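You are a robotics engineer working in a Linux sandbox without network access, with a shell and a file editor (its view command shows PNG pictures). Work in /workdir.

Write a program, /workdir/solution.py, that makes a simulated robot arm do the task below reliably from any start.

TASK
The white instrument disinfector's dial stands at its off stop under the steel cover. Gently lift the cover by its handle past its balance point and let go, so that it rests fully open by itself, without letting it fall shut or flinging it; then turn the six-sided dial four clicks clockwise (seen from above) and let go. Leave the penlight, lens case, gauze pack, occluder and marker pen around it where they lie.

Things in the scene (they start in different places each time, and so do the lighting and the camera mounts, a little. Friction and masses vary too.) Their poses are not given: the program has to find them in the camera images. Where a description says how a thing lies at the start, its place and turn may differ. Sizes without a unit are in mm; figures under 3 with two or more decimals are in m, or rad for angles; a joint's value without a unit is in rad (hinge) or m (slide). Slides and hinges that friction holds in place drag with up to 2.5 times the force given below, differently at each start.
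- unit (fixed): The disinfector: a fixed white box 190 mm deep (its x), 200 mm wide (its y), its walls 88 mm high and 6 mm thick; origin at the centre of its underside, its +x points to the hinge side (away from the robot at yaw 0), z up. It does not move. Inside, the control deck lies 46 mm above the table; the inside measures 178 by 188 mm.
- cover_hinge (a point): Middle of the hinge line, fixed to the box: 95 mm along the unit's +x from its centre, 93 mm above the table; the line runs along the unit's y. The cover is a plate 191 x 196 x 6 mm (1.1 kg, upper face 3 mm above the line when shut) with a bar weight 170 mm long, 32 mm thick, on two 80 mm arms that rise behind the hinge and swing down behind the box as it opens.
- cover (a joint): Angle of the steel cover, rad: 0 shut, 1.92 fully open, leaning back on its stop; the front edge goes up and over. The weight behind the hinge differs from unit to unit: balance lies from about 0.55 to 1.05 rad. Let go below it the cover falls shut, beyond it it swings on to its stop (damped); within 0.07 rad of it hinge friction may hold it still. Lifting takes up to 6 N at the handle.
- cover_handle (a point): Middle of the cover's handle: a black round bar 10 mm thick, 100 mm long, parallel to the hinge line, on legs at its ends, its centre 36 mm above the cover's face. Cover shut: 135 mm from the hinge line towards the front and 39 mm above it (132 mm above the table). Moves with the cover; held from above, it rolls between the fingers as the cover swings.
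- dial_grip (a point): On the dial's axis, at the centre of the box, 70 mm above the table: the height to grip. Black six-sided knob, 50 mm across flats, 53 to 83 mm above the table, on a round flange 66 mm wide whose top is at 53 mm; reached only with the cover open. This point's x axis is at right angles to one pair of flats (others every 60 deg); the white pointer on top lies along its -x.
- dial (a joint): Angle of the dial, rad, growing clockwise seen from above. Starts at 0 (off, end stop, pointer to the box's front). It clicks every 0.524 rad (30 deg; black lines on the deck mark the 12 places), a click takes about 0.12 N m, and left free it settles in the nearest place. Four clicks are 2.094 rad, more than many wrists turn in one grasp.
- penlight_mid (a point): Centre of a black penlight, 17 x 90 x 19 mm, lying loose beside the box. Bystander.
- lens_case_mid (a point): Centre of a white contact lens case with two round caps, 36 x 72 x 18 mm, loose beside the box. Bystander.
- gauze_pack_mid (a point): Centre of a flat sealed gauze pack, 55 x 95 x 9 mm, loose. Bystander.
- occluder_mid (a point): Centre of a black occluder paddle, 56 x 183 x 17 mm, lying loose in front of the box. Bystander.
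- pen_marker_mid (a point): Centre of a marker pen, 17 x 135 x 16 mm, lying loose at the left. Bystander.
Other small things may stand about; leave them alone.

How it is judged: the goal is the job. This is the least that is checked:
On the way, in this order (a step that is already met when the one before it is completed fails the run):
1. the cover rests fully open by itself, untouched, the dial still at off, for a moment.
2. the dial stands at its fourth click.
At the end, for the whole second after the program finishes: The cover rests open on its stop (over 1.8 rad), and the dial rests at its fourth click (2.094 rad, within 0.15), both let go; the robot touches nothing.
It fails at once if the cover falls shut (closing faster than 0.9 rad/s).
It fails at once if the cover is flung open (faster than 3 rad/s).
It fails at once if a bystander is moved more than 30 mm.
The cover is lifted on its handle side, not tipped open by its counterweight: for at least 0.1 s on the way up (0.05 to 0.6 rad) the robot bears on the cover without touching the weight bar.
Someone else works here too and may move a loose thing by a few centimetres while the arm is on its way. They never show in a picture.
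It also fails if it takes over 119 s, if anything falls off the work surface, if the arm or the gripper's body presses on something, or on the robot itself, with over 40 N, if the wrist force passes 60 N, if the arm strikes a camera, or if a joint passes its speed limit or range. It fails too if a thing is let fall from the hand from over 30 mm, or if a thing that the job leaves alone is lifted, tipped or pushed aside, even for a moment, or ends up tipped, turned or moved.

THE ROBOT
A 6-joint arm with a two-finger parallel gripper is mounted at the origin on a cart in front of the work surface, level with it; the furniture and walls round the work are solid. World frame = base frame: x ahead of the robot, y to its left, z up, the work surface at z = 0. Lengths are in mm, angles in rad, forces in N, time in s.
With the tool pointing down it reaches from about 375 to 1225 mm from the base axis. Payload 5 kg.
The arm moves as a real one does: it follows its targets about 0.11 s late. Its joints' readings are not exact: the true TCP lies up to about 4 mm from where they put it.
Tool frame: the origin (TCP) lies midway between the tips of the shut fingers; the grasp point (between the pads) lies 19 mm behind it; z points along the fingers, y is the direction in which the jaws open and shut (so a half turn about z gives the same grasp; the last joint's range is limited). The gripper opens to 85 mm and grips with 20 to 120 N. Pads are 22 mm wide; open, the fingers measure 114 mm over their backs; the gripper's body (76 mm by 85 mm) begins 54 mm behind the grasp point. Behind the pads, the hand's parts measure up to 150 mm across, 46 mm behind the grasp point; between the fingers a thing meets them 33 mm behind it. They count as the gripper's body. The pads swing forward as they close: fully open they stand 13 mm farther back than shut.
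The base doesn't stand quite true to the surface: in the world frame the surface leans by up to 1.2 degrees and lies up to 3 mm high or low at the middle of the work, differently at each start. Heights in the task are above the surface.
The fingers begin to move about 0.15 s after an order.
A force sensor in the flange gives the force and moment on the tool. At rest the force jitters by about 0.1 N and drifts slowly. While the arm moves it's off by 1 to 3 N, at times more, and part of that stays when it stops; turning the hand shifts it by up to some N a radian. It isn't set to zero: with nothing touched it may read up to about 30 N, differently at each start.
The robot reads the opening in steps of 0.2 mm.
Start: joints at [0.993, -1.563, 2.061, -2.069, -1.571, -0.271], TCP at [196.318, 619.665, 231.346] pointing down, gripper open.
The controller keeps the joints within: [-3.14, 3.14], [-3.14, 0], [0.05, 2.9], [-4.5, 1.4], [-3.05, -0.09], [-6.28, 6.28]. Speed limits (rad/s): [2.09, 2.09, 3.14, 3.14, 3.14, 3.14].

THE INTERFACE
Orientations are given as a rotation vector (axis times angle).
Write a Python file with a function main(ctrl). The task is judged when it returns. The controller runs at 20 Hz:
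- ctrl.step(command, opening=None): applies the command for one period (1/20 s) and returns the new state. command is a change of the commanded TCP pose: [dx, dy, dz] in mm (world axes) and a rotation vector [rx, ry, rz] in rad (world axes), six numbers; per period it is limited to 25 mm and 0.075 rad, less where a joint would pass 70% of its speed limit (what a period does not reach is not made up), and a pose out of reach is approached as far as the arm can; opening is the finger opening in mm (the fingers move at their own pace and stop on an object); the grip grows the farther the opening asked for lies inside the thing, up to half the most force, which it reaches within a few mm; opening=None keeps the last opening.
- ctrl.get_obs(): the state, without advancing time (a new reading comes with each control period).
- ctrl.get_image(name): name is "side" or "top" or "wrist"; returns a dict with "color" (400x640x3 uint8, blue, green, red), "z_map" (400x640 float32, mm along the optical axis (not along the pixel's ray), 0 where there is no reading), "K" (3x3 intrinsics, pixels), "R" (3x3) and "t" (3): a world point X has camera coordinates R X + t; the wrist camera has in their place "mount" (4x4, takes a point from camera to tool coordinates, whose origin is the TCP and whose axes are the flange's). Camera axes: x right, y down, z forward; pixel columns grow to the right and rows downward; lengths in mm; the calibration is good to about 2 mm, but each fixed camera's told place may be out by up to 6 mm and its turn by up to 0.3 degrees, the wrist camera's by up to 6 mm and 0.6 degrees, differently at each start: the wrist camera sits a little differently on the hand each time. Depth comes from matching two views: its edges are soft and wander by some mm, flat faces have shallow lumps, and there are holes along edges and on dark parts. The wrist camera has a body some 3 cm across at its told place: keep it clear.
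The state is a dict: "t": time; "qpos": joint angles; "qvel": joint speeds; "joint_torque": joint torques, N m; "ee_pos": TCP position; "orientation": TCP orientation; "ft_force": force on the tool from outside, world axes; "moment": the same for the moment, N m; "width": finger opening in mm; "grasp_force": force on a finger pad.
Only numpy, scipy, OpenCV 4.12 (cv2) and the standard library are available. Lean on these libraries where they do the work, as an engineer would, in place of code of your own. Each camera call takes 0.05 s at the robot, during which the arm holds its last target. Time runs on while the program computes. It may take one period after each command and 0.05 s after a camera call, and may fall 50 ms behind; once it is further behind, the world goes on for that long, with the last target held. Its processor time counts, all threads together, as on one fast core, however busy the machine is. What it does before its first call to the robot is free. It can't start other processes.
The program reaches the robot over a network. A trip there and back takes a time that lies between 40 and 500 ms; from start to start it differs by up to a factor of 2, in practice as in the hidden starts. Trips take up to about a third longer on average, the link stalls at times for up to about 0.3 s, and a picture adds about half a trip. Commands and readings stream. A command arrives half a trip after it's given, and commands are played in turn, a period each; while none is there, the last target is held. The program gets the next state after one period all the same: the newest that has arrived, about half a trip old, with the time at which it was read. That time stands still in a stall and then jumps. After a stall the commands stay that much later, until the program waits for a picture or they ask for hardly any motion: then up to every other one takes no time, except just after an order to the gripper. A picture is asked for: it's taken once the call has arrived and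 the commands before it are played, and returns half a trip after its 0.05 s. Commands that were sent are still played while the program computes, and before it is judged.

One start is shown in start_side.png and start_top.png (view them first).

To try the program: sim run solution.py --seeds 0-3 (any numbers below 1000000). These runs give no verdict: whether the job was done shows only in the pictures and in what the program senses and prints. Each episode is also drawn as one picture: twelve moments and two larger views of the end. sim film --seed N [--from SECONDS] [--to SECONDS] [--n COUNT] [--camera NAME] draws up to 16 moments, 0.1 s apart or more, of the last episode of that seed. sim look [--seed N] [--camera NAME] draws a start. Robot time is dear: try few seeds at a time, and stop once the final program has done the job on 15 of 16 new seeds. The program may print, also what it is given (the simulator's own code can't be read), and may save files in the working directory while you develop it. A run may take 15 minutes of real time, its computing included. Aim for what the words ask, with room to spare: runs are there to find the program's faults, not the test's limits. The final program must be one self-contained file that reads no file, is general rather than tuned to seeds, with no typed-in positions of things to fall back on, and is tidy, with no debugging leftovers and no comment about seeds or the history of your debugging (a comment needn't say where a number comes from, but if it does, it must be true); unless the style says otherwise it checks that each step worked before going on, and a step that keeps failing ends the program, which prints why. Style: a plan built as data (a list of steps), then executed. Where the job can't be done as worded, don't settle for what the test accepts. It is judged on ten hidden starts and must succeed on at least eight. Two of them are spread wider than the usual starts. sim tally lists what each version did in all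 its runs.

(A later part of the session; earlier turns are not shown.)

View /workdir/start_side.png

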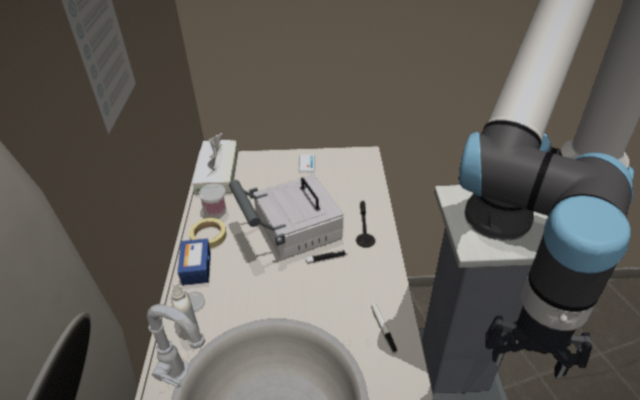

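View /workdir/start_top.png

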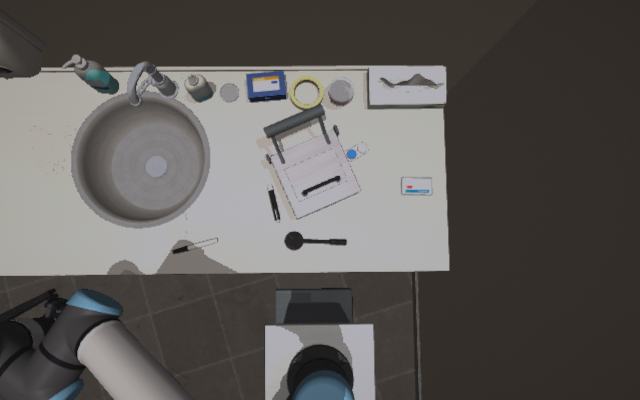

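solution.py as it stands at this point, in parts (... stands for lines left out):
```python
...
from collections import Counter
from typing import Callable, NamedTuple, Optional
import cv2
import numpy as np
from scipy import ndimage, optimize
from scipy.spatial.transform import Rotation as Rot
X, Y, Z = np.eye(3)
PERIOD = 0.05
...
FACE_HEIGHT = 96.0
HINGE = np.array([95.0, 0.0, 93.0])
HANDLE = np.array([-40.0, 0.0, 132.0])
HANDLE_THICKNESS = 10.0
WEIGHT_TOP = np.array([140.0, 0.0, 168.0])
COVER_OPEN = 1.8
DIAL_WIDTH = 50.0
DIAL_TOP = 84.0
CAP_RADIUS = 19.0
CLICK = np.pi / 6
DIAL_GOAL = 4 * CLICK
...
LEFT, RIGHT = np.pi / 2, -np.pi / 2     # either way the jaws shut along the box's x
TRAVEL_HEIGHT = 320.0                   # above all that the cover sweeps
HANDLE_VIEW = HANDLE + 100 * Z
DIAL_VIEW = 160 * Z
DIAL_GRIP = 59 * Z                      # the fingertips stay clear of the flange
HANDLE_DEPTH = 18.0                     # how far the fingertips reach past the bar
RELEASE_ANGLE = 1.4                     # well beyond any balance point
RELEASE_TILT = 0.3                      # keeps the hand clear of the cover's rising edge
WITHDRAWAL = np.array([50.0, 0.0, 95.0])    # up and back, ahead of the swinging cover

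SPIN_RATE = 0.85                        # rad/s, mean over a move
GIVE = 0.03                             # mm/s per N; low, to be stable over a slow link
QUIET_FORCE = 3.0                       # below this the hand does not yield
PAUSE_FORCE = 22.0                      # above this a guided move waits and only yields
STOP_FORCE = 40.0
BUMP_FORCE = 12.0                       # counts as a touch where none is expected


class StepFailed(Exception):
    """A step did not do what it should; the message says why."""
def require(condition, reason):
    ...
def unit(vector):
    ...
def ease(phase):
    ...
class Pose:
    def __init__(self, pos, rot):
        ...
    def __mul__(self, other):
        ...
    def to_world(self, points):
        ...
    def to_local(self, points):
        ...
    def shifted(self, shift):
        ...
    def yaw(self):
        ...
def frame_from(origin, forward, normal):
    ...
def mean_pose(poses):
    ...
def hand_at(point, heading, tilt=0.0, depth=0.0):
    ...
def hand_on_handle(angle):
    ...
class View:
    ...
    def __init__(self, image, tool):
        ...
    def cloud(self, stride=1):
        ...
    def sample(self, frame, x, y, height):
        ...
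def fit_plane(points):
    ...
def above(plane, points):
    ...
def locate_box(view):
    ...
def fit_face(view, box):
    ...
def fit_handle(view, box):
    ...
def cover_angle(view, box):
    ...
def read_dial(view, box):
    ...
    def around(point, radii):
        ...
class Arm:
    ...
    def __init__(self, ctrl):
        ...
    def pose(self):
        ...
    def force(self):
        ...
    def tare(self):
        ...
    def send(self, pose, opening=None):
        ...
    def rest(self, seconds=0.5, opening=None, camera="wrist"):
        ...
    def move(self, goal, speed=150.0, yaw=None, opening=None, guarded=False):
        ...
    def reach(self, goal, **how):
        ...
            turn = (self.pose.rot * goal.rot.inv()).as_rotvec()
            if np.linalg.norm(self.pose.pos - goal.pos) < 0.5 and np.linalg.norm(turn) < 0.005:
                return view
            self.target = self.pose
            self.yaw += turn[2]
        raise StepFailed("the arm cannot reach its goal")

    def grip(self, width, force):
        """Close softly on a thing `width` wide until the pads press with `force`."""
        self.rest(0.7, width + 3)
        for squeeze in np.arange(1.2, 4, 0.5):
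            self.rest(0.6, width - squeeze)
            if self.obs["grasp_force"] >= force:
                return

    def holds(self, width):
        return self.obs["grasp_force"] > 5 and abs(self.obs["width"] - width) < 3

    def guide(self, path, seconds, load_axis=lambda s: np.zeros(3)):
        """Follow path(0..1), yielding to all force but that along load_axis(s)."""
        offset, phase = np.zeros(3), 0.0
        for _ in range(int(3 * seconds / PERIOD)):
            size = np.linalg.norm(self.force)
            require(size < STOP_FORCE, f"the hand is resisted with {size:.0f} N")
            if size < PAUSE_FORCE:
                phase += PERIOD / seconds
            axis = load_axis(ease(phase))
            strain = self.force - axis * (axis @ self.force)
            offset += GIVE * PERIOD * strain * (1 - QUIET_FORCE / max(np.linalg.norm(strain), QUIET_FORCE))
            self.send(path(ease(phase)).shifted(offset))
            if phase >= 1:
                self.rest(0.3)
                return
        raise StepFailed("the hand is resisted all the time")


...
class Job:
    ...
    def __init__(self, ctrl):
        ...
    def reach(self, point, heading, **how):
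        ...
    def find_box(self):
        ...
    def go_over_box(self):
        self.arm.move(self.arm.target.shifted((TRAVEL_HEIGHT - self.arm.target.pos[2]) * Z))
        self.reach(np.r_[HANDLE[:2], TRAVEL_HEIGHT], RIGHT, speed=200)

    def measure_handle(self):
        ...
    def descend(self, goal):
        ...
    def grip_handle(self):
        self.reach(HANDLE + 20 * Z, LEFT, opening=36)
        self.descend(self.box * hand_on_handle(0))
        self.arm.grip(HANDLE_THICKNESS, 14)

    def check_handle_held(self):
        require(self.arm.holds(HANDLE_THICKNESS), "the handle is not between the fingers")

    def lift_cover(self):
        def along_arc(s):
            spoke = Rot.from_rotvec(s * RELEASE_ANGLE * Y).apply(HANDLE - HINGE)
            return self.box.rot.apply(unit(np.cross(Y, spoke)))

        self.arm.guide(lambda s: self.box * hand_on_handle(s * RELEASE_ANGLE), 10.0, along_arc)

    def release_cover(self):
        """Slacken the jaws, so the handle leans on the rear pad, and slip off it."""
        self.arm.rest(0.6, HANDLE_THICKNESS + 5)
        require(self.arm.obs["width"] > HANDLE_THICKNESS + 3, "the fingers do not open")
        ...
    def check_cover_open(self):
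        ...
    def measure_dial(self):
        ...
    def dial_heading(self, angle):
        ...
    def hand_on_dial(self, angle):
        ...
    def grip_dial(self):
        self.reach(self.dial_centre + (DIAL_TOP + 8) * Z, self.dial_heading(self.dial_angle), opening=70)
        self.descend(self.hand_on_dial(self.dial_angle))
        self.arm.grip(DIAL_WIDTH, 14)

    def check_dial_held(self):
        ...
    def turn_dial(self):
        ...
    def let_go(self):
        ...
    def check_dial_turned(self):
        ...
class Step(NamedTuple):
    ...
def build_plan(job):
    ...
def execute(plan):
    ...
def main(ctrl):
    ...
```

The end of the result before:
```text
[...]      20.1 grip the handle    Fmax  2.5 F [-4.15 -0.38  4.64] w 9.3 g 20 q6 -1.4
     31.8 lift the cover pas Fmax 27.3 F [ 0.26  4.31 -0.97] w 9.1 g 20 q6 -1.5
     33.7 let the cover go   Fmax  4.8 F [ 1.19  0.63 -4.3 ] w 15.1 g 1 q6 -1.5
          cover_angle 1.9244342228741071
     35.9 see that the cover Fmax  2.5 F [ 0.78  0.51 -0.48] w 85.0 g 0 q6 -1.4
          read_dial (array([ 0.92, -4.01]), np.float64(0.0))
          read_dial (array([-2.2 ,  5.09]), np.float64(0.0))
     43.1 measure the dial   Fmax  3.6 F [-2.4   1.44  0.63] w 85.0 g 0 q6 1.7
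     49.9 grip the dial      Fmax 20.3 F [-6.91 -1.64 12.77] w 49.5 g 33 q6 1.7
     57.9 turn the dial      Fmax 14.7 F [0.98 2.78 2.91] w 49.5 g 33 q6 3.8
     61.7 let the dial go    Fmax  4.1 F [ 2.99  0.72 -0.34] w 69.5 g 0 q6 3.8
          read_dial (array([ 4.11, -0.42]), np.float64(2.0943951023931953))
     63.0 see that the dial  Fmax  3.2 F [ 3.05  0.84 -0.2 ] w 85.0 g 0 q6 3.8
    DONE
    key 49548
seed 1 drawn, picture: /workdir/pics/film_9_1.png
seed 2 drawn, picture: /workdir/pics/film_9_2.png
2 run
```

```bash
cd /workdir; cat > prof.py <<'E'
from solution import *
import pickle,sys
np.set_printoptions(precision=1,suppress=True,linewidth=200)
for k in sys.argv[2:]:
    L,P,bp,br=pickle.load(open(f'data/s{k}.pkl','rb'));box=Pose(bp,Rot.from_rotvec(br));print(k)
    n=0
    for tag,o,z,tp in L:
        if tag.startswith(sys.argv[1]):
            n+=1
            T=Pose(o['ee_pos'],Rot.from_rotvec(o['orientation']))
            F=box.rot.inv().apply(o['ft_force']-z)
            b=box.to_local(T.to_world(-HANDLE_DEPTH*Z))-HINGE;phi=np.arctan2(b[2],-b[0])
            r=np.array([-np.cos(phi),0,np.sin(phi)]);t=np.array([np.sin(phi),0,np.cos(phi)])
            if tag.startswith('lift'):
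                if n%8==0: print(f"{o['t']:.2f} th {phi-.281:.2f} dr {np.hypot(b[0],b[2])-140.5:.2f} dy {b[1]:.2f} Fr {F@r:.1f} Ft {F@t:.1f} Fy {F[1]:.1f} g {o['grasp_force']:.1f} w {o['width']:.1f}")
            else: print(f"{o['t']:.2f}",box.to_local(T.pos),F,round(o['width'],1),round(o['grasp_force'],1))
E
python3 prof.py lift 38079 49548; python3 prof.py "let the cover" 38079 49548
```

View /workdir/pics/film_9_2.png

```text
38079
20.52 th 0.00 dr -0.12 dy -0.01 Fr -4.2 Ft -0.7 Fy -0.1 g 19.4 w 9.3
20.91 th 0.00 dr -0.10 dy 0.04 Fr -6.3 Ft -4.6 Fy -2.1 g 19.2 w 9.1
21.32 th 0.01 dr -0.10 dy 0.06 Fr -7.0 Ft -4.7 Fy -1.8 g 19.1 w 9.1
21.71 th 0.03 dr -0.12 dy 0.06 Fr -7.0 Ft -5.1 Fy -1.6 g 19.1 w 9.1
22.12 th 0.06 dr -0.14 dy 0.06 Fr -8.1 Ft -6.0 Fy -2.2 g 19.1 w 9.1
22.52 th 0.10 dr -0.17 dy 0.05 Fr -6.9 Ft -5.5 Fy -2.7 g 19.1 w 9.1
22.93 th 0.15 dr -0.20 dy 0.04 Fr -6.4 Ft -5.2 Fy -2.3 g 19.0 w 9.1
23.32 th 0.21 dr -0.21 dy 0.03 Fr -3.1 Ft -4.8 Fy -2.4 g 19.1 w 9.1
23.73 th 0.28 dr -0.21 dy 0.01 Fr 0.5 Ft -4.7 Fy -1.6 g 19.3 w 9.1
24.10 th 0.34 dr -0.18 dy -0.02 Fr 4.5 Ft -4.7 Fy -1.3 g 19.4 w 9.1
24.49 th 0.42 dr -0.11 dy -0.06 Fr 8.4 Ft -3.5 Fy -0.2 g 19.7 w 9.1
24.93 th 0.51 dr 0.01 dy -0.12 Fr 15.4 Ft -3.9 Fy 1.8 g 20.1 w 9.1
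25.30 th 0.59 dr 0.18 dy -0.17 Fr 20.9 Ft -2.8 Fy 3.6 g 20.6 w 9.1
25.73 th 0.69 dr 0.43 dy -0.22 Fr 23.6 Ft -2.8 Fy 4.5 g 20.8 w 9.1
26.10 th 0.77 dr 0.71 dy -0.26 Fr 21.3 Ft -1.6 Fy 5.3 g 20.6 w 9.1
26.52 th 0.77 dr 0.81 dy -0.25 Fr 12.7 Ft -1.5 Fy 1.6 g 19.8 w 9.1
26.80 th 0.78 dr 0.89 dy -0.19 Fr 10.6 Ft -2.7 Fy -0.4 g 19.5 w 9.1
27.28 th 0.87 dr 1.14 dy -0.20 Fr 11.0 Ft -2.2 Fy 0.2 g 19.6 w 9.1
27.72 th 0.95 dr 1.22 dy -0.23 Fr 5.2 Ft 0.3 Fy -0.7 g 19.3 w 9.1
28.08 th 1.03 dr 1.12 dy -0.21 Fr 1.3 Ft -0.2 Fy -3.6 g 19.1 w 9.1
28.52 th 1.11 dr 1.13 dy -0.21 Fr -0.0 Ft 0.3 Fy -3.3 g 19.1 w 9.1
28.90 th 1.17 dr 1.07 dy -0.20 Fr -2.6 Ft 1.4 Fy -4.0 g 19.0 w 9.1
29.32 th 1.23 dr 1.02 dy -0.19 Fr -2.7 Ft 0.3 Fy -4.2 g 19.0 w 9.1
29.73 th 1.29 dr 1.00 dy -0.19 Fr -3.1 Ft 1.7 Fy -3.8 g 19.0 w 9.1
30.12 th 1.33 dr 0.90 dy -0.19 Fr -3.8 Ft 2.3 Fy -3.7 g 19.0 w 9.1
30.52 th 1.36 dr 0.89 dy -0.19 Fr -4.3 Ft 2.9 Fy -3.6 g 19.0 w 9.1
30.86 th 1.38 dr 0.84 dy -0.20 Fr -3.9 Ft 2.9 Fy -3.8 g 19.1 w 9.1
49548
20.57 th 0.00 dr 0.10 dy 0.01 Fr 5.3 Ft 3.2 Fy -0.5 g 20.4 w 9.3
20.98 th 0.00 dr 0.15 dy -0.04 Fr -4.0 Ft -5.3 Fy 1.1 g 19.8 w 9.3
21.38 th 0.01 dr 0.17 dy -0.05 Fr -4.7 Ft -6.1 Fy 1.2 g 19.7 w 9.3
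21.78 th 0.04 dr 0.16 dy -0.06 Fr -5.7 Ft -6.3 Fy 0.8 g 19.7 w 9.3
22.18 th 0.07 dr 0.15 dy -0.06 Fr -5.9 Ft -6.9 Fy 1.4 g 19.6 w 9.3
22.58 th 0.11 dr 0.13 dy -0.06 Fr -7.0 Ft -7.2 Fy 0.3 g 19.6 w 9.3
22.96 th 0.16 dr 0.13 dy -0.06 Fr -4.3 Ft -7.4 Fy 0.6 g 19.6 w 9.3
23.38 th 0.23 dr 0.12 dy -0.06 Fr -1.7 Ft -6.7 Fy 0.9 g 19.6 w 9.3
23.77 th 0.29 dr 0.14 dy -0.05 Fr 2.3 Ft -6.8 Fy 0.2 g 19.7 w 9.3
24.18 th 0.37 dr 0.17 dy -0.04 Fr 7.4 Ft -5.5 Fy 0.3 g 20.1 w 9.1
24.57 th 0.45 dr 0.22 dy -0.02 Fr 14.8 Ft -4.5 Fy -1.4 g 20.6 w 9.1
24.98 th 0.53 dr 0.32 dy 0.01 Fr 22.6 Ft -5.1 Fy -1.7 g 21.3 w 9.1
25.36 th 0.62 dr 0.48 dy 0.03 Fr 26.7 Ft -5.0 Fy -2.8 g 21.6 w 9.1
25.76 th 0.64 dr 0.62 dy 0.03 Fr 16.7 Ft -3.6 Fy -0.7 g 20.7 w 9.1
26.18 th 0.65 dr 0.72 dy 0.02 Fr 8.6 Ft -4.8 Fy 0.2 g 20.1 w 9.1
26.57 th 0.74 dr 0.91 dy 0.04 Fr 12.5 Ft -4.4 Fy 0.0 g 20.4 w 9.1
26.98 th 0.83 dr 1.13 dy 0.07 Fr 16.6 Ft -5.0 Fy 0.2 g 20.6 w 9.1
27.36 th 0.91 dr 1.36 dy 0.11 Fr 16.9 Ft -4.2 Fy 1.1 g 20.6 w 9.1
27.73 th 0.99 dr 1.61 dy 0.14 Fr 16.8 Ft -3.7 Fy 2.3 g 20.5 w 9.1
28.18 th 1.07 dr 1.56 dy 0.17 Fr 9.3 Ft -1.9 Fy 2.6 g 20.0 w 9.1
28.57 th 1.14 dr 1.55 dy 0.19 Fr 4.4 Ft -1.6 Fy 3.6 g 19.7 w 9.1
28.97 th 1.20 dr 1.52 dy 0.21 Fr 2.6 Ft -1.8 Fy 3.9 g 19.7 w 9.1
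29.37 th 1.25 dr 1.47 dy 0.23 Fr 3.2 Ft -1.5 Fy 4.1 g 19.7 w 9.1
29.78 th 1.30 dr 1.40 dy 0.25 Fr 0.8 Ft -0.9 Fy 3.8 g 19.6 w 9.1
30.18 th 1.34 dr 1.37 dy 0.27 Fr -0.0 Ft -1.1 Fy 4.5 g 19.5 w 9.1
30.58 th 1.37 dr 1.33 dy 0.28 Fr -3.2 Ft 0.6 Fy 4.3 g 19.2 w 9.1
30.97 th 1.39 dr 1.31 dy 0.29 Fr -0.1 Ft 0.3 Fy 3.7 g 19.5 w 9.1
38079
31.94 [104.9  -0.2 216.3] [ 2.  -3.8 -4.5] 9.1 19.1
31.99 [104.9  -0.2 216.3] [ 1.9 -3.7 -4.3] 9.1 19.1
32.04 [104.9  -0.2 216.3] [ 2.  -3.9 -4.2] 9.1 19.1
32.14 [104.9  -0.2 216.3] [ 2.1 -3.8 -4.4] 9.1 19.1
32.17 [104.9  -0.2 216.3] [ 2.2 -3.6 -4.1] 9.1 19.1
32.22 [104.9  -0.2 216.3] [ 1.9 -3.7 -4.2] 9.1 19.1
32.26 [104.9  -0.2 216.3] [ 2.  -3.7 -4.5] 9.1 19.1
32.31 [104.9  -0.2 216.3] [ 2.  -3.7 -4.3] 9.1 19.1
32.37 [104.9  -0.2 216.3] [ 2.1 -3.8 -4.5] 9.1 19.1
32.42 [104.9  -0.2 216.3] [ 2.  -3.7 -4.2] 9.1 19.1
32.50 [104.9  -0.2 216.3] [ 2.  -3.8 -4.4] 9.1 19.1
32.54 [104.9  -0.2 216.3] [ 2.1 -3.7 -4.2] 9.1 19.1
33.47 [105.1  -0.1 216.4] [ 4.1 -0.7 -3.2] 15.1 2.1
33.52 [105.1  -0.1 216.4] [ 4.2 -0.7 -3.4] 15.1 2.1
33.52 [105.1  -0.1 216.4] [ 4.2 -0.5 -3.3] 15.1 2.1
33.58 [105.1  -0.1 216.4] [ 4.  -0.8 -3.2] 15.1 2.1
33.62 [105.1  -0.1 216.4] [ 4.1 -0.7 -3.2] 15.1 2.1
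33.70 [105.1  -0.1 216.4] [ 4.1 -0.6 -3.3] 15.1 2.1
33.77 [105.1  -0.1 216.4] [ 4.2 -0.6 -3.2] 15.1 2.1
33.82 [105.1  -0.1 216.4] [ 4.2 -0.7 -3.3] 15.1 2.1
33.83 [105.1  -0.1 216.4] [ 4.1 -0.7 -3.3] 15.1 2.1
33.88 [105.1  -0.1 216.4] [ 3.8 -0.6 -3.5] 15.1 2.1
33.96 [105.1  -0.1 216.4] [ 4.1 -0.8 -3.4] 15.1 2.1
34.01 [105.2  -0.  216.6] [ 3.2 -1.9 -8.3] 15.1 2.4
34.07 [105.9   0.1 218.1] [ 2.7 -0.7 -8.2] 15.1 2.0
49548
31.88 [104.6   0.3 216.8] [ 0.3  4.5 -0.8] 9.1 19.5
31.93 [104.6   0.3 216.8] [ 0.3  4.6 -1. ] 9.1 19.5
31.98 [104.6   0.3 216.8] [ 0.4  4.5 -1. ] 9.1 19.5
32.04 [104.6   0.3 216.8] [ 0.2  4.4 -0.8] 9.1 19.5
32.09 [104.6   0.3 216.8] [ 0.2  4.3 -0.8] 9.1 19.5
32.13 [104.6   0.3 216.8] [ 0.3  4.3 -0.9] 9.1 19.5
32.17 [104.6   0.3 216.8] [ 0.1  4.4 -0.9] 9.1 19.5
32.23 [104.6   0.3 216.8] [ 0.3  4.3 -0.7] 9.1 19.5
32.28 [104.6   0.3 216.8] [ 0.2  4.5 -0.8] 9.1 19.5
32.34 [104.6   0.3 216.8] [ 0.4  4.3 -0.8] 9.1 19.5
32.39 [104.6   0.3 216.8] [-0.3  0.5 -1.1] 11.5 0.0
32.42 [104.6   0.2 216.8] [-0.4  0.6 -0.7] 14.7 0.0
33.13 [104.8   0.1 216.8] [ 1.9  0.9 -1.7] 15.1 1.3
33.17 [104.8   0.1 216.8] [ 1.7  0.9 -1.7] 15.1 1.3
33.23 [104.8   0.1 216.8] [ 1.8  0.9 -1.9] 15.1 1.3
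33.27 [104.8   0.1 216.8] [ 1.9  0.9 -1.8] 15.1 1.3
33.33 [104.8   0.1 216.8] [ 1.9  0.9 -1.7] 15.1 1.3
33.36 [104.8   0.1 216.8] [ 1.9  1.  -1.8] 15.1 1.3
33.40 [104.8   0.1 216.8] [ 1.9  0.8 -1.7] 15.1 1.3
33.48 [104.8   0.1 216.9] [ 1.9  1.  -1.8] 15.1 1.3
33.53 [104.8   0.1 217.1] [ 1.2  0.7 -4.6] 15.1 1.6
33.58 [105.1   0.1 217.6] [ 0.9  0.5 -4. ] 15.1 1.2
33.58 [105.1   0.1 217.6] [ 0.9  0.5 -4. ] 15.1 1.2
33.63 [105.9   0.1 219.3] [ 0.5  0.3 -4.7] 15.1 1.1
33.73 [111.2   0.  229.3] [ 1.2  0.6 -4.3] 15.1 0.7
```

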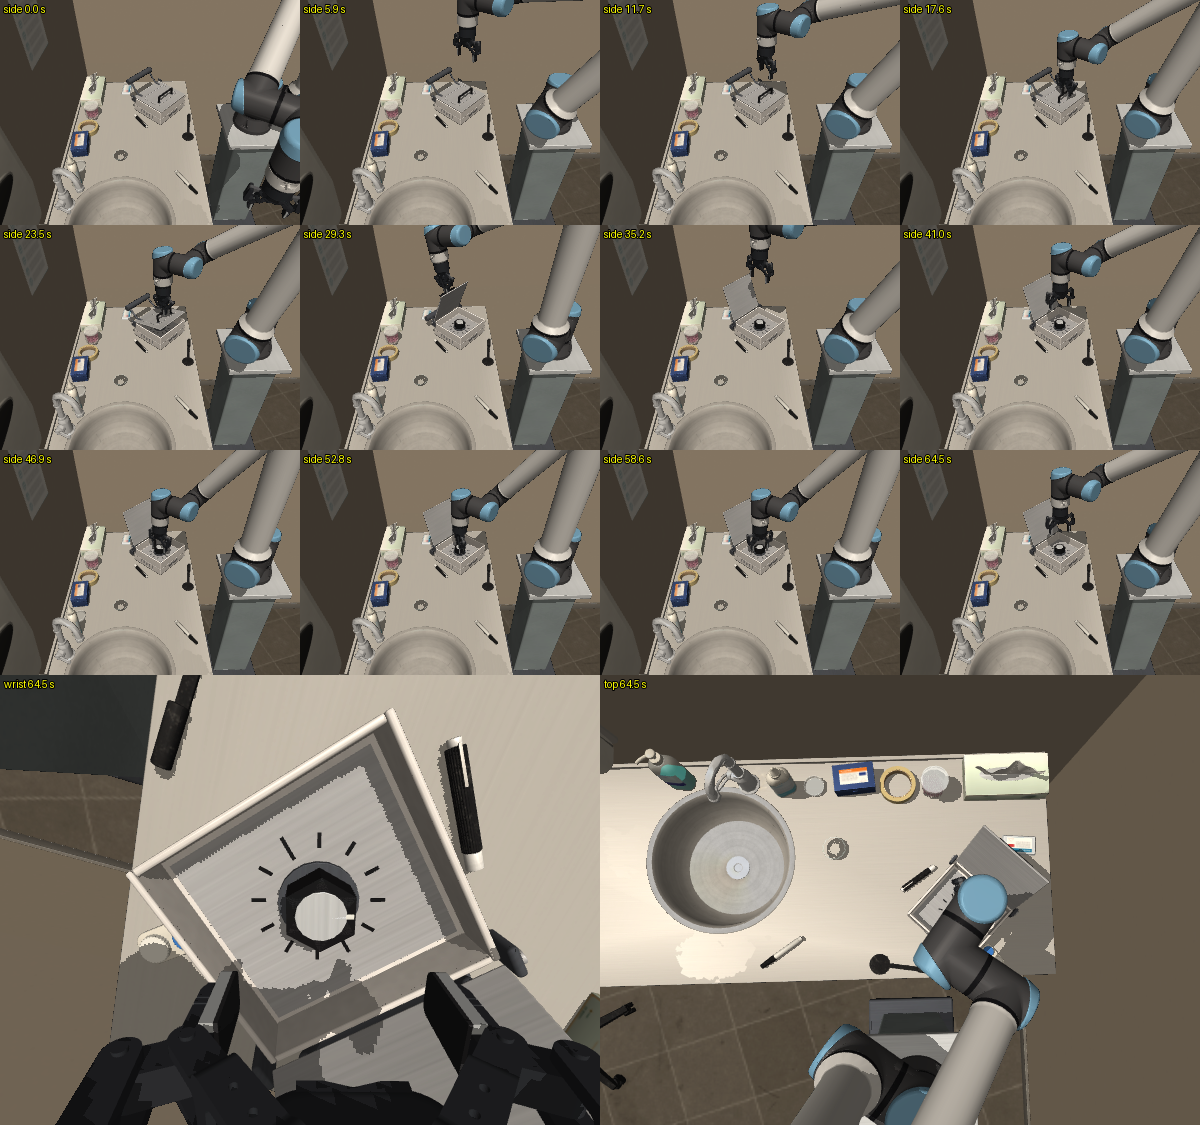

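```bash
cd /workdir; python3 - <<'E'
import subprocess,cv2,numpy as np
ims=[]
for s in range(4,34):
    p=subprocess.run(f'sim look --seed {s} --camera top',shell=True,capture_output=True,text=True).stdout.split()[-1]
    i=cv2.imread(p)[50:290,180:500].copy();cv2.putText(i,str(s),(285,20),0,.6,(0,255,255),2);ims.append(i)
cv2.imwrite('m.png',np.vstack([np.hstack(ims[i:i+5]) for i in range(0,30,5)]))
E
```

View /workdir/m.png

```bash
cd /workdir; sim film --seed 1 --from 34.0 --to 34.7 --n 8 --camera side; sim film --seed 1 --from 34.2 --to 34.5 --n 4 --camera wrist
```

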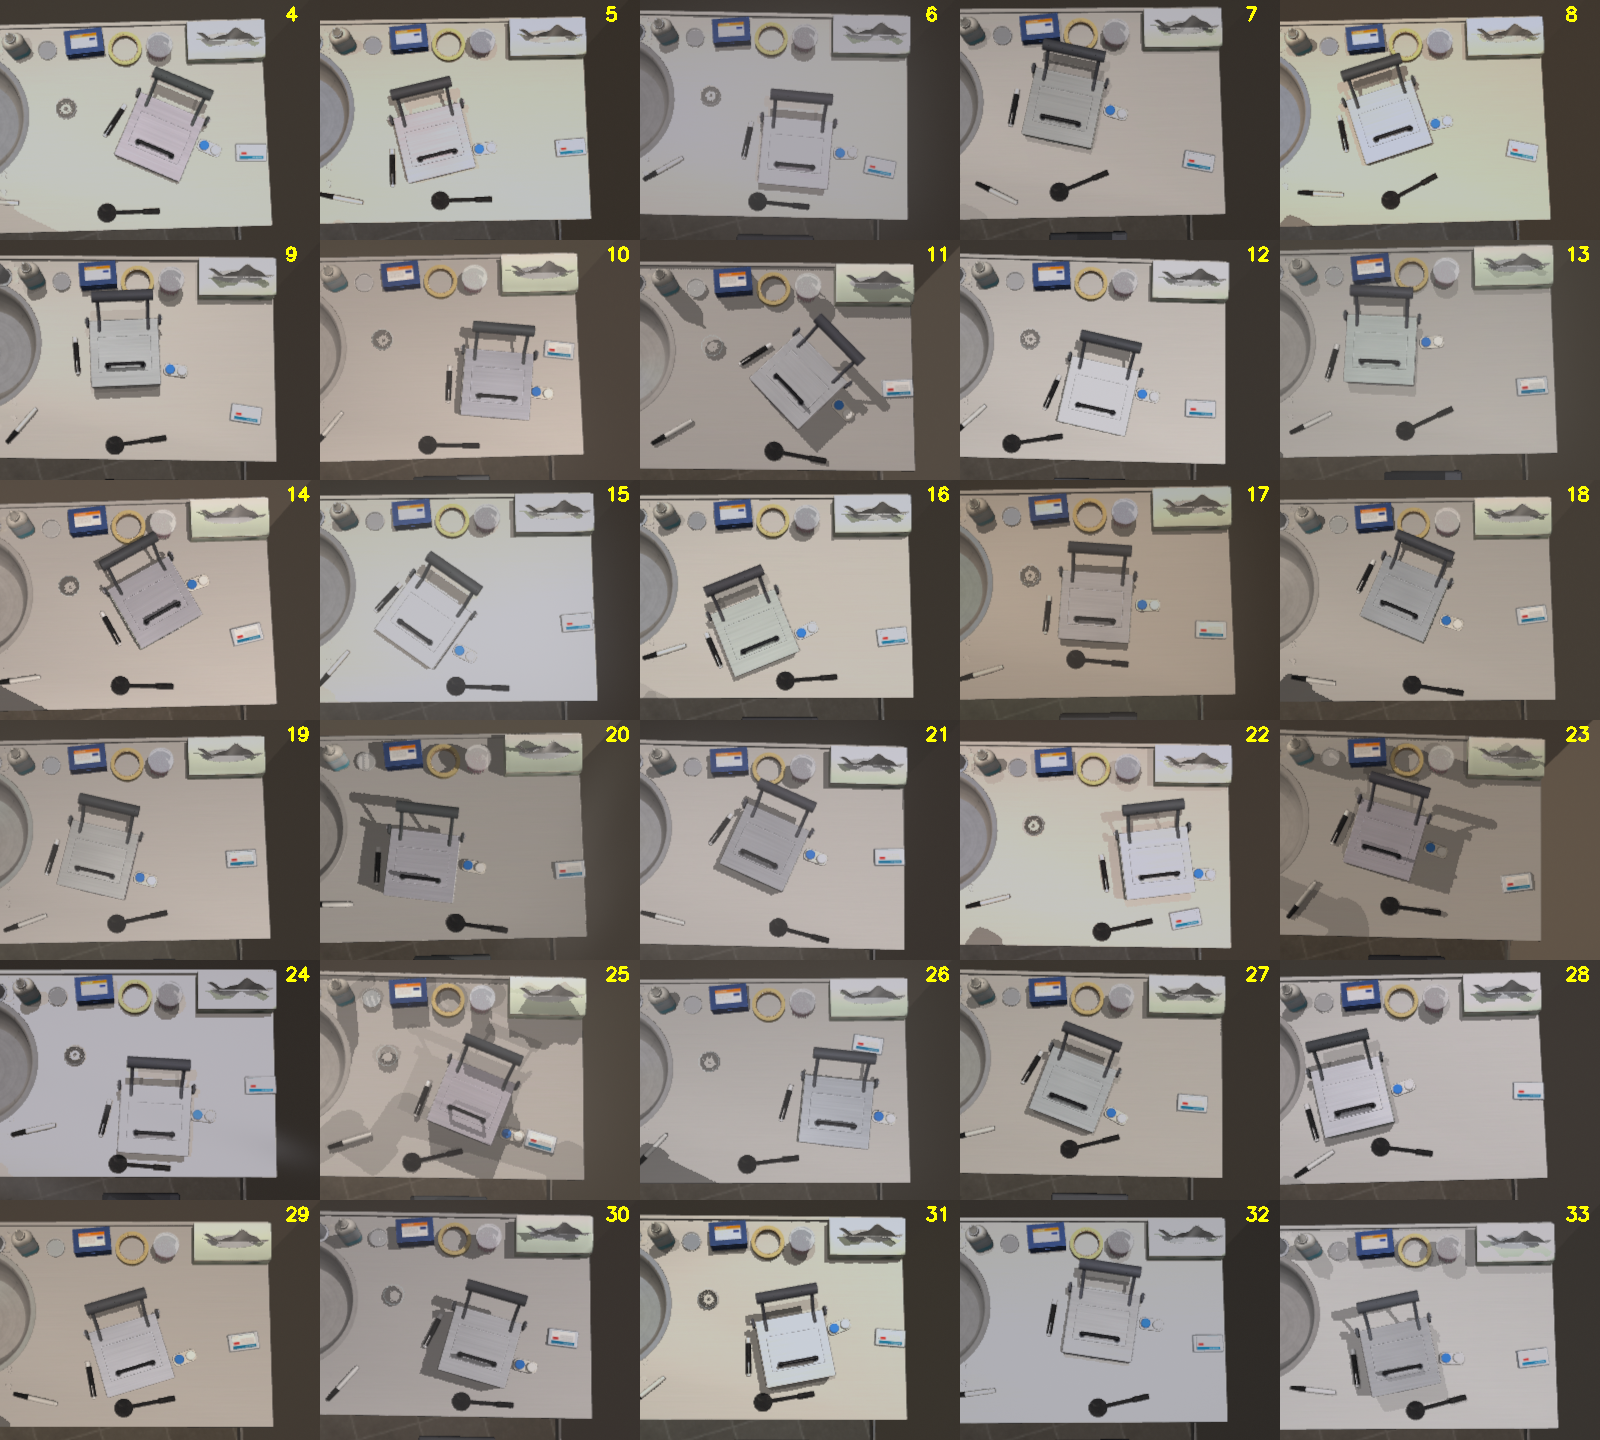

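```text
picture: /workdir/pics/part_1_1.png
picture: /workdir/pics/part_2_1.png
```

View /workdir/pics/part_1_1.png

View /workdir/pics/part_2_1.png

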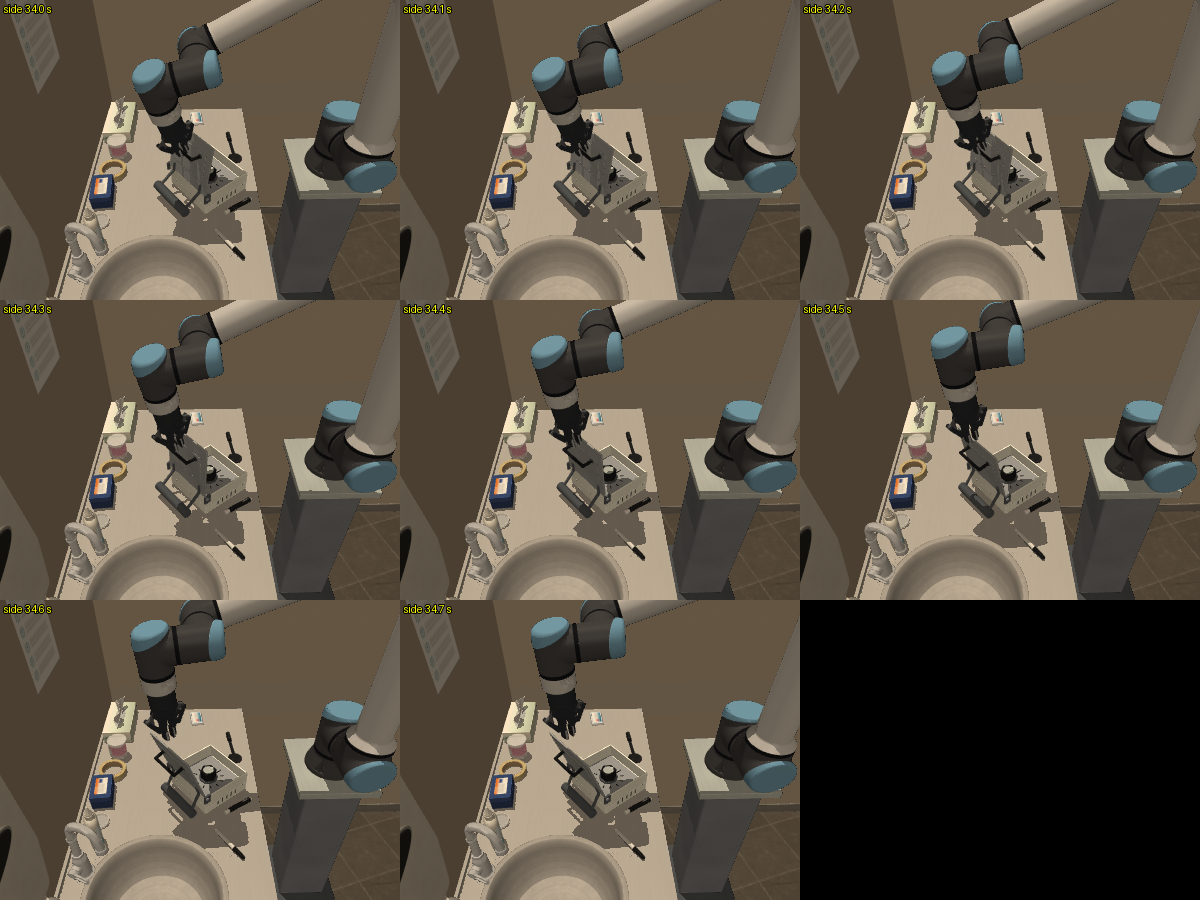

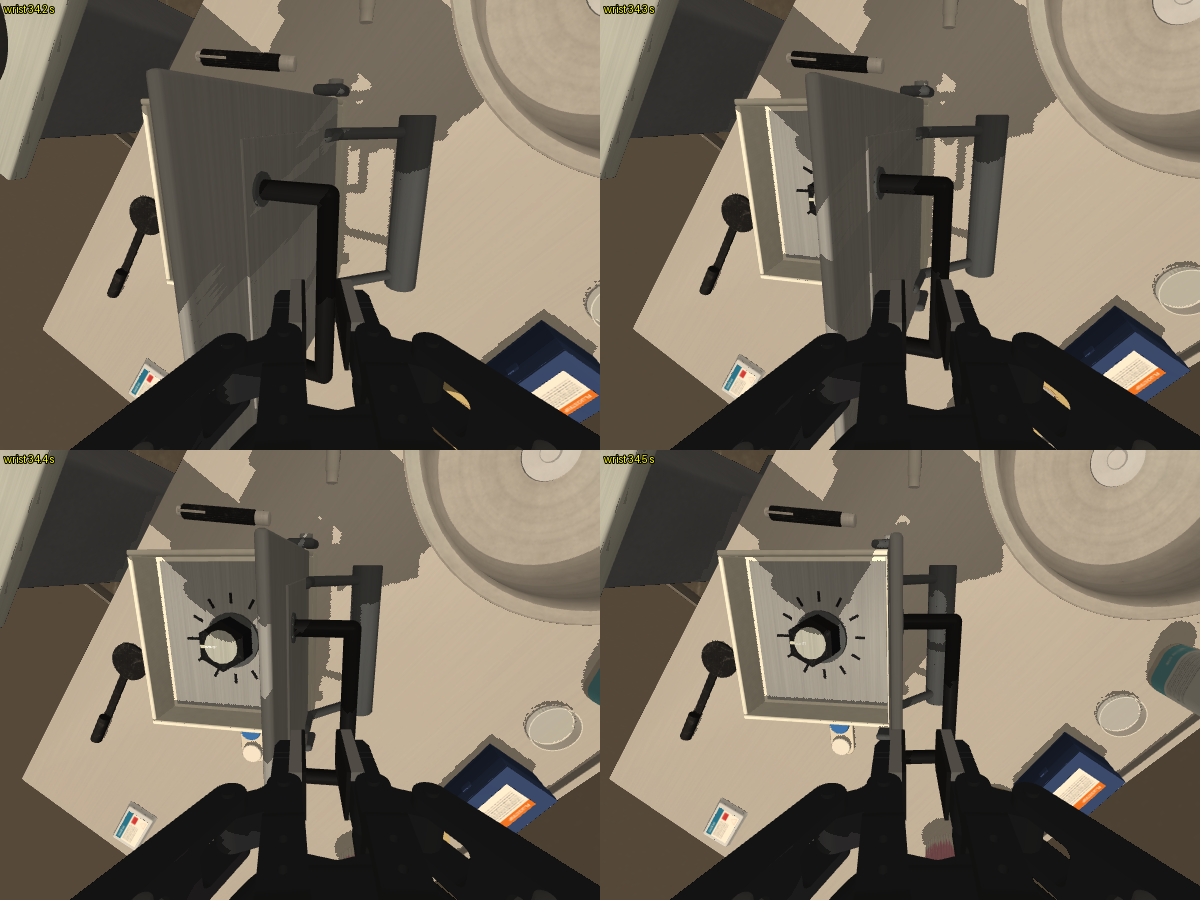

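```bash
cd /workdir; python3 - <<'E'
s=open('solution.py').read()
def rep(a,b):
    global s
    assert s.count(a)==1,a
    s=s.replace(a,b)
rep('''PAUSE_FORCE = 22.0                      # above this a guided move waits and only yields''','''PAUSE_FORCE = 20.0                      # a guided move slows under strain, and halts at this''')
rep('''    def grip(self, width, force):
        """Close softly on a thing `width` wide until the pads press with `force`."""
        self.rest(0.7, width + 3)
        for squeeze in np.arange(1.2, 4, 0.5):
            self.rest(0.6, width - squeeze)
            if self.obs["grasp_force"] >= force:
                return
''','''    def grip(self, width, squeeze):
        """Close softly on a thing `width` wide, then tighten until the grip is just firm."""
        self.rest(0.7, width + 3)
        for opening in width - squeeze - np.arange(0, 2.5, 0.5):
            self.rest(0.6, opening)
            if self.obs["grasp_force"] >= GRIP_FORCE:
                return
''')
rep('''SPIN_RATE = 0.85 ''','''GRIP_FORCE = 14.0                       # the least; a light grip lets the handle roll
SPIN_RATE = 0.85 ''')
rep('grip(HANDLE_THICKNESS, 14)','grip(HANDLE_THICKNESS, squeeze=1.1)')
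rep('grip(DIAL_WIDTH, 14)','grip(DIAL_WIDTH, squeeze=0.8)')
rep('''            size = np.linalg.norm(self.force)
            require(size < STOP_FORCE, f"the hand is resisted with {size:.0f} N")
            if size < PAUSE_FORCE:
                phase += PERIOD / seconds
            axis = load_axis(ease(phase))
            strain = self.force - axis * (axis @ self.force)
            offset += GIVE * PERIOD * strain * (1 - QUIET_FORCE / max(np.linalg.norm(strain), QUIET_FORCE))
''','''            require(np.linalg.norm(self.force) < STOP_FORCE, f"the hand is resisted with over {STOP_FORCE:.0f} N")
            axis = load_axis(ease(phase))
            strain = self.force - axis * (axis @ self.force)
            size = max(np.linalg.norm(strain), QUIET_FORCE)
            offset += GIVE * PERIOD * strain * (1 - QUIET_FORCE / size)
            phase += PERIOD / seconds * np.interp(size, [QUIET_FORCE, PAUSE_FORCE], [1, 0])
''')
rep('RELEASE_ANGLE), 10.0, along_arc)','RELEASE_ANGLE), 14.0, along_arc)')
rep('''        self.arm.move(self.arm.target.shifted((TRAVEL_HEIGHT - self.arm.target.pos[2]) * Z))
        self.reach(np.r_[HANDLE[:2], TRAVEL_HEIGHT], RIGHT, speed=200)
''','''        """Rise, then travel by way of a point that keeps the hand well away from the base."""
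        arm, goal = self.arm, np.r_[HANDLE[:2], TRAVEL_HEIGHT]
        arm.move(arm.target.shifted((TRAVEL_HEIGHT - arm.target.pos[2]) * Z))
        ends = np.array([arm.target.pos[:2], self.box.to_world(goal)[:2]])
        midway = unit(ends.mean(axis=0)) * np.linalg.norm(ends, axis=1).mean()
        yaw = (arm.yaw + self.box.yaw + RIGHT) / 2
        arm.move(hand_at(np.r_[midway, TRAVEL_HEIGHT], yaw), speed=200, yaw=yaw)
        self.reach(goal, RIGHT, speed=200)
''')
open('solution.py','w').write(s)
E
cat solution.py dbg_tail.py > dbg.py; for s in 20 23 24 9; do sim run dbg.py --seeds $s; done
```

```text
seed 20: ran (76.97 s)
  peaks (forces smoothed over 0.04 s; joint_speed as a share of its limit): {'wrist_N': 18.09, 'joint_speed': 0.42}
  printed:
      0.6 find the box       Fmax  0.0 F [ 0.08 -0.24  0.05] w 85.5 g 0 q6 -0.3 box [514.75  93.28   1.44] [-0.015, -0.015, -0.125]
      6.1 go over the box    Fmax  8.7 F [ 3.51 -6.57  0.19] w 85.5 g 0 q6 1.6
     13.2 measure the handle Fmax  9.1 F [-1.51 -0.06  0.11] w 85.0 g 0 q6 -1.6 box [522.3   94.39   4.69] [-0.013, -0.027, -0.14]
     21.1 grip the handle    Fmax  2.4 F [-2.81 -0.61  3.43] w 9.3 g 18 q6 -1.6
     39.6 lift the cover pas Fmax 17.8 F [ 1.64  0.84 -3.44] w 9.3 g 17 q6 -1.6
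     41.7 let the cover go   Fmax  7.2 F [ 2.66  0.34 -6.69] w 15.1 g 2 q6 -1.6
          cover_angle 1.9206711052910292
     44.1 see that the cover Fmax  6.4 F [ 0.8  -0.15 -0.44] w 85.0 g 0 q6 -1.6
          read_dial (array([-0.36, -0.46]), np.float64(-0.017453292519943375))
          read_dial (array([-0.99,  0.69]), np.float64(0.0))
     51.7 measure the dial   Fmax  9.1 F [ 4.56 -7.36  0.01] w 85.0 g 0 q6 1.6
     59.3 grip the dial      Fmax  9.5 F [-4.2  -0.59  7.49] w 49.7 g 21 q6 1.6
     69.4 turn the dial      Fmax  9.5 F [-3.75  5.86 -2.29] w 49.5 g 21 q6 3.7
     73.8 let the dial go    Fmax  8.3 F [-6.34  3.36 -0.66] w 69.5 g 0 q6 3.7
          read_dial (array([-0.01,  0.18]), np.float64(2.0943951023931953))
     75.4 see that the dial  Fmax  7.4 F [-6.44  3.26 -0.68] w 85.0 g 0 q6 3.7
    DONE
    key 20221
seed 20 drawn, picture: /workdir/pics/film_10_20.png
1 run
seed 23: ran (70.18 s)
  peaks (forces smoothed over 0.04 s; joint_speed as a share of its limit): {'wrist_N': 11.54, 'joint_speed': 0.42}
  printed:
      0.4 find the box       Fmax  0.0 F [-0.1  -0.04  0.07] w 85.5 g 0 q6 -0.3 box [584.25  83.54  -0.24] [-0.006, -0.014, -0.255]
      5.8 go over the box    Fmax  9.2 F [-7.97 -3.48 -0.07] w 85.5 g 0 q6 1.7
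     12.7 measure the handle Fmax 10.2 F [0.02 0.54 0.33] w 85.0 g 0 q6 -1.5 box [586.96  82.35  12.97] [-0.01, -0.023, -0.262]
     19.6 grip the handle    Fmax  5.4 F [-2.02 -0.21  2.49] w 9.3 g 17 q6 -1.4
     36.7 lift the cover pas Fmax 12.3 F [ 0.87  2.33 -4.74] w 9.3 g 16 q6 -1.5
     38.6 let the cover go   Fmax  8.9 F [-0.72 -1.11 -2.03] w 15.1 g 0 q6 -1.5
          cover_angle 1.9159126645943314
     40.8 see that the cover Fmax  3.0 F [ 0.23  0.17 -0.01] w 85.0 g 0 q6 -1.5
          read_dial (array([ 0.57, -0.7 ]), np.float64(0.0))
          read_dial (array([-1.71,  1.33]), np.float64(0.0))
     48.0 measure the dial   Fmax  9.5 F [-7.72 -4.13  0.48] w 85.0 g 0 q6 1.7
     54.6 grip the dial      Fmax 14.0 F [-4.32 -0.77  6.82] w 49.5 g 19 q6 1.7
     63.6 turn the dial      Fmax  8.0 F [1.89 4.36 0.91] w 49.5 g 19 q6 3.8
     67.5 let the dial go    Fmax  8.5 F [ 3.38  6.92 -1.2 ] w 69.5 g 0 q6 3.8
          read_dial (array([0.87, 0.87]), np.float64(2.0943951023931953))
     68.7 see that the dial  Fmax  8.0 F [ 3.5   6.95 -1.11] w 85.0 g 0 q6 3.8
    DONE
    key 2603
seed 23 drawn, picture: /workdir/pics/film_11_23.png
1 run
seed 24: ran (72.67 s)
  peaks (forces smoothed over 0.04 s; joint_speed as a share of its limit): {'wrist_N': 17.84, 'joint_speed': 0.41}
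  printed:
      0.4 find the box       Fmax  0.0 F [ 0.11  0.07 -0.04] w 85.5 g 0 q6 -0.3 box [460.6  -14.52   1.54] [0.017, -0.009, -0.079]
      5.8 go over the box    Fmax  4.4 F [ 3.15  0.13 -0.38] w 85.5 g 0 q6 1.2
     12.4 measure the handle Fmax  4.3 F [-0.08 -0.24 -0.06] w 85.0 g 0 q6 -2.0 box [469.29 -28.42  -0.07] [0.013, -0.023, -0.058]
     19.1 grip the handle    Fmax  9.3 F [ 6.83  0.67 -4.87] w 9.3 g 18 q6 -2.0
     40.4 lift the cover pas Fmax 18.1 F [ 0.14 -1.4   0.77] w 9.3 g 18 q6 -1.8
     42.1 let the cover go   Fmax  7.5 F [-0.83  0.06 -1.41] w 15.1 g 0 q6 -1.9
          cover_angle 1.8893726027321267
     44.2 see that the cover Fmax  2.8 F [ 0.59  0.09 -0.58] w 85.0 g 0 q6 -2.0
          read_dial (array([-4.76,  4.79]), np.float64(0.0))
          read_dial (array([ 4.48, -4.6 ]), np.float64(0.0))
     51.3 measure the dial   Fmax  4.7 F [ 3.34  1.47 -0.91] w 85.0 g 0 q6 1.2
     57.8 grip the dial      Fmax  9.7 F [-2.68  1.04  6.24] w 49.7 g 23 q6 1.2
     66.3 turn the dial      Fmax  7.0 F [-2.04  1.05  0.24] w 49.7 g 23 q6 3.3
     70.0 let the dial go    Fmax  4.3 F [-2.69 -1.85 -0.27] w 69.7 g 0 q6 3.3
          read_dial (array([-6.42, -1.59]), np.float64(2.0943951023931953))
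     71.2 see that the dial  Fmax  3.5 F [-2.98 -1.9  -0.2 ] w 85.0 g 0 q6 3.3
    DONE
    key 50309
seed 24 drawn, picture: /workdir/pics/film_12_24.png
1 run
seed 9: ran (69.05 s)
  peaks (forces smoothed over 0.04 s; joint_speed as a share of its limit): {'wrist_N': 13.12, 'joint_speed': 0.42}
  printed:
      0.4 find the box       Fmax  0.0 F [-0.14 -0.1  -0.02] w 85.5 g 0 q6 -0.3 box [614.89  69.56  -3.08] [-0.007, 0.01, 0.071]
      5.6 go over the box    Fmax  5.1 F [-4.87  1.12 -0.5 ] w 85.5 g 0 q6 1.3
     12.0 measure the handle Fmax  5.4 F [-0.04  0.28 -0.25] w 85.0 g 0 q6 -1.8 box [612.85  60.61   2.25] [-0.009, 0.001, 0.051]
     18.7 grip the handle    Fmax  2.0 F [-0.43  0.23  0.71] w 9.3 g 18 q6 -1.8
     36.8 lift the cover pas Fmax 13.6 F [ 0.91  0.7  -5.16] w 9.3 g 17 q6 -1.7
     38.6 let the cover go   Fmax  8.6 F [-0.83 -0.49 -2.52] w 15.1 g 0 q6 -1.7
          cover_angle 1.935151359056802
     40.7 see that the cover Fmax  2.5 F [-0.32 -0.15 -0.16] w 85.0 g 0 q6 -1.8
          read_dial (array([2.41, 0.98]), np.float64(0.0))
          read_dial (array([-3.46, -0.08]), np.float64(0.0))
     47.7 measure the dial   Fmax  5.7 F [-4.5   0.16  0.37] w 85.0 g 0 q6 1.3
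     54.1 grip the dial      Fmax 12.0 F [-3.56  0.22  5.69] w 49.7 g 21 q6 1.3
     62.7 turn the dial      Fmax  6.9 F [1.65 3.46 2.08] w 49.5 g 21 q6 3.4
     66.4 let the dial go    Fmax  4.9 F [ 3.2   2.25 -1.28] w 69.5 g 0 q6 3.4
          read_dial (array([0.56, 3.21]), np.float64(2.0943951023931953))
     67.6 see that the dial  Fmax  4.2 F [ 3.08  2.14 -1.11] w 85.0 g 0 q6 3.4
    DONE
    key 45392
seed 9 drawn, picture: /workdir/pics/film_13_9.png
1 run
```

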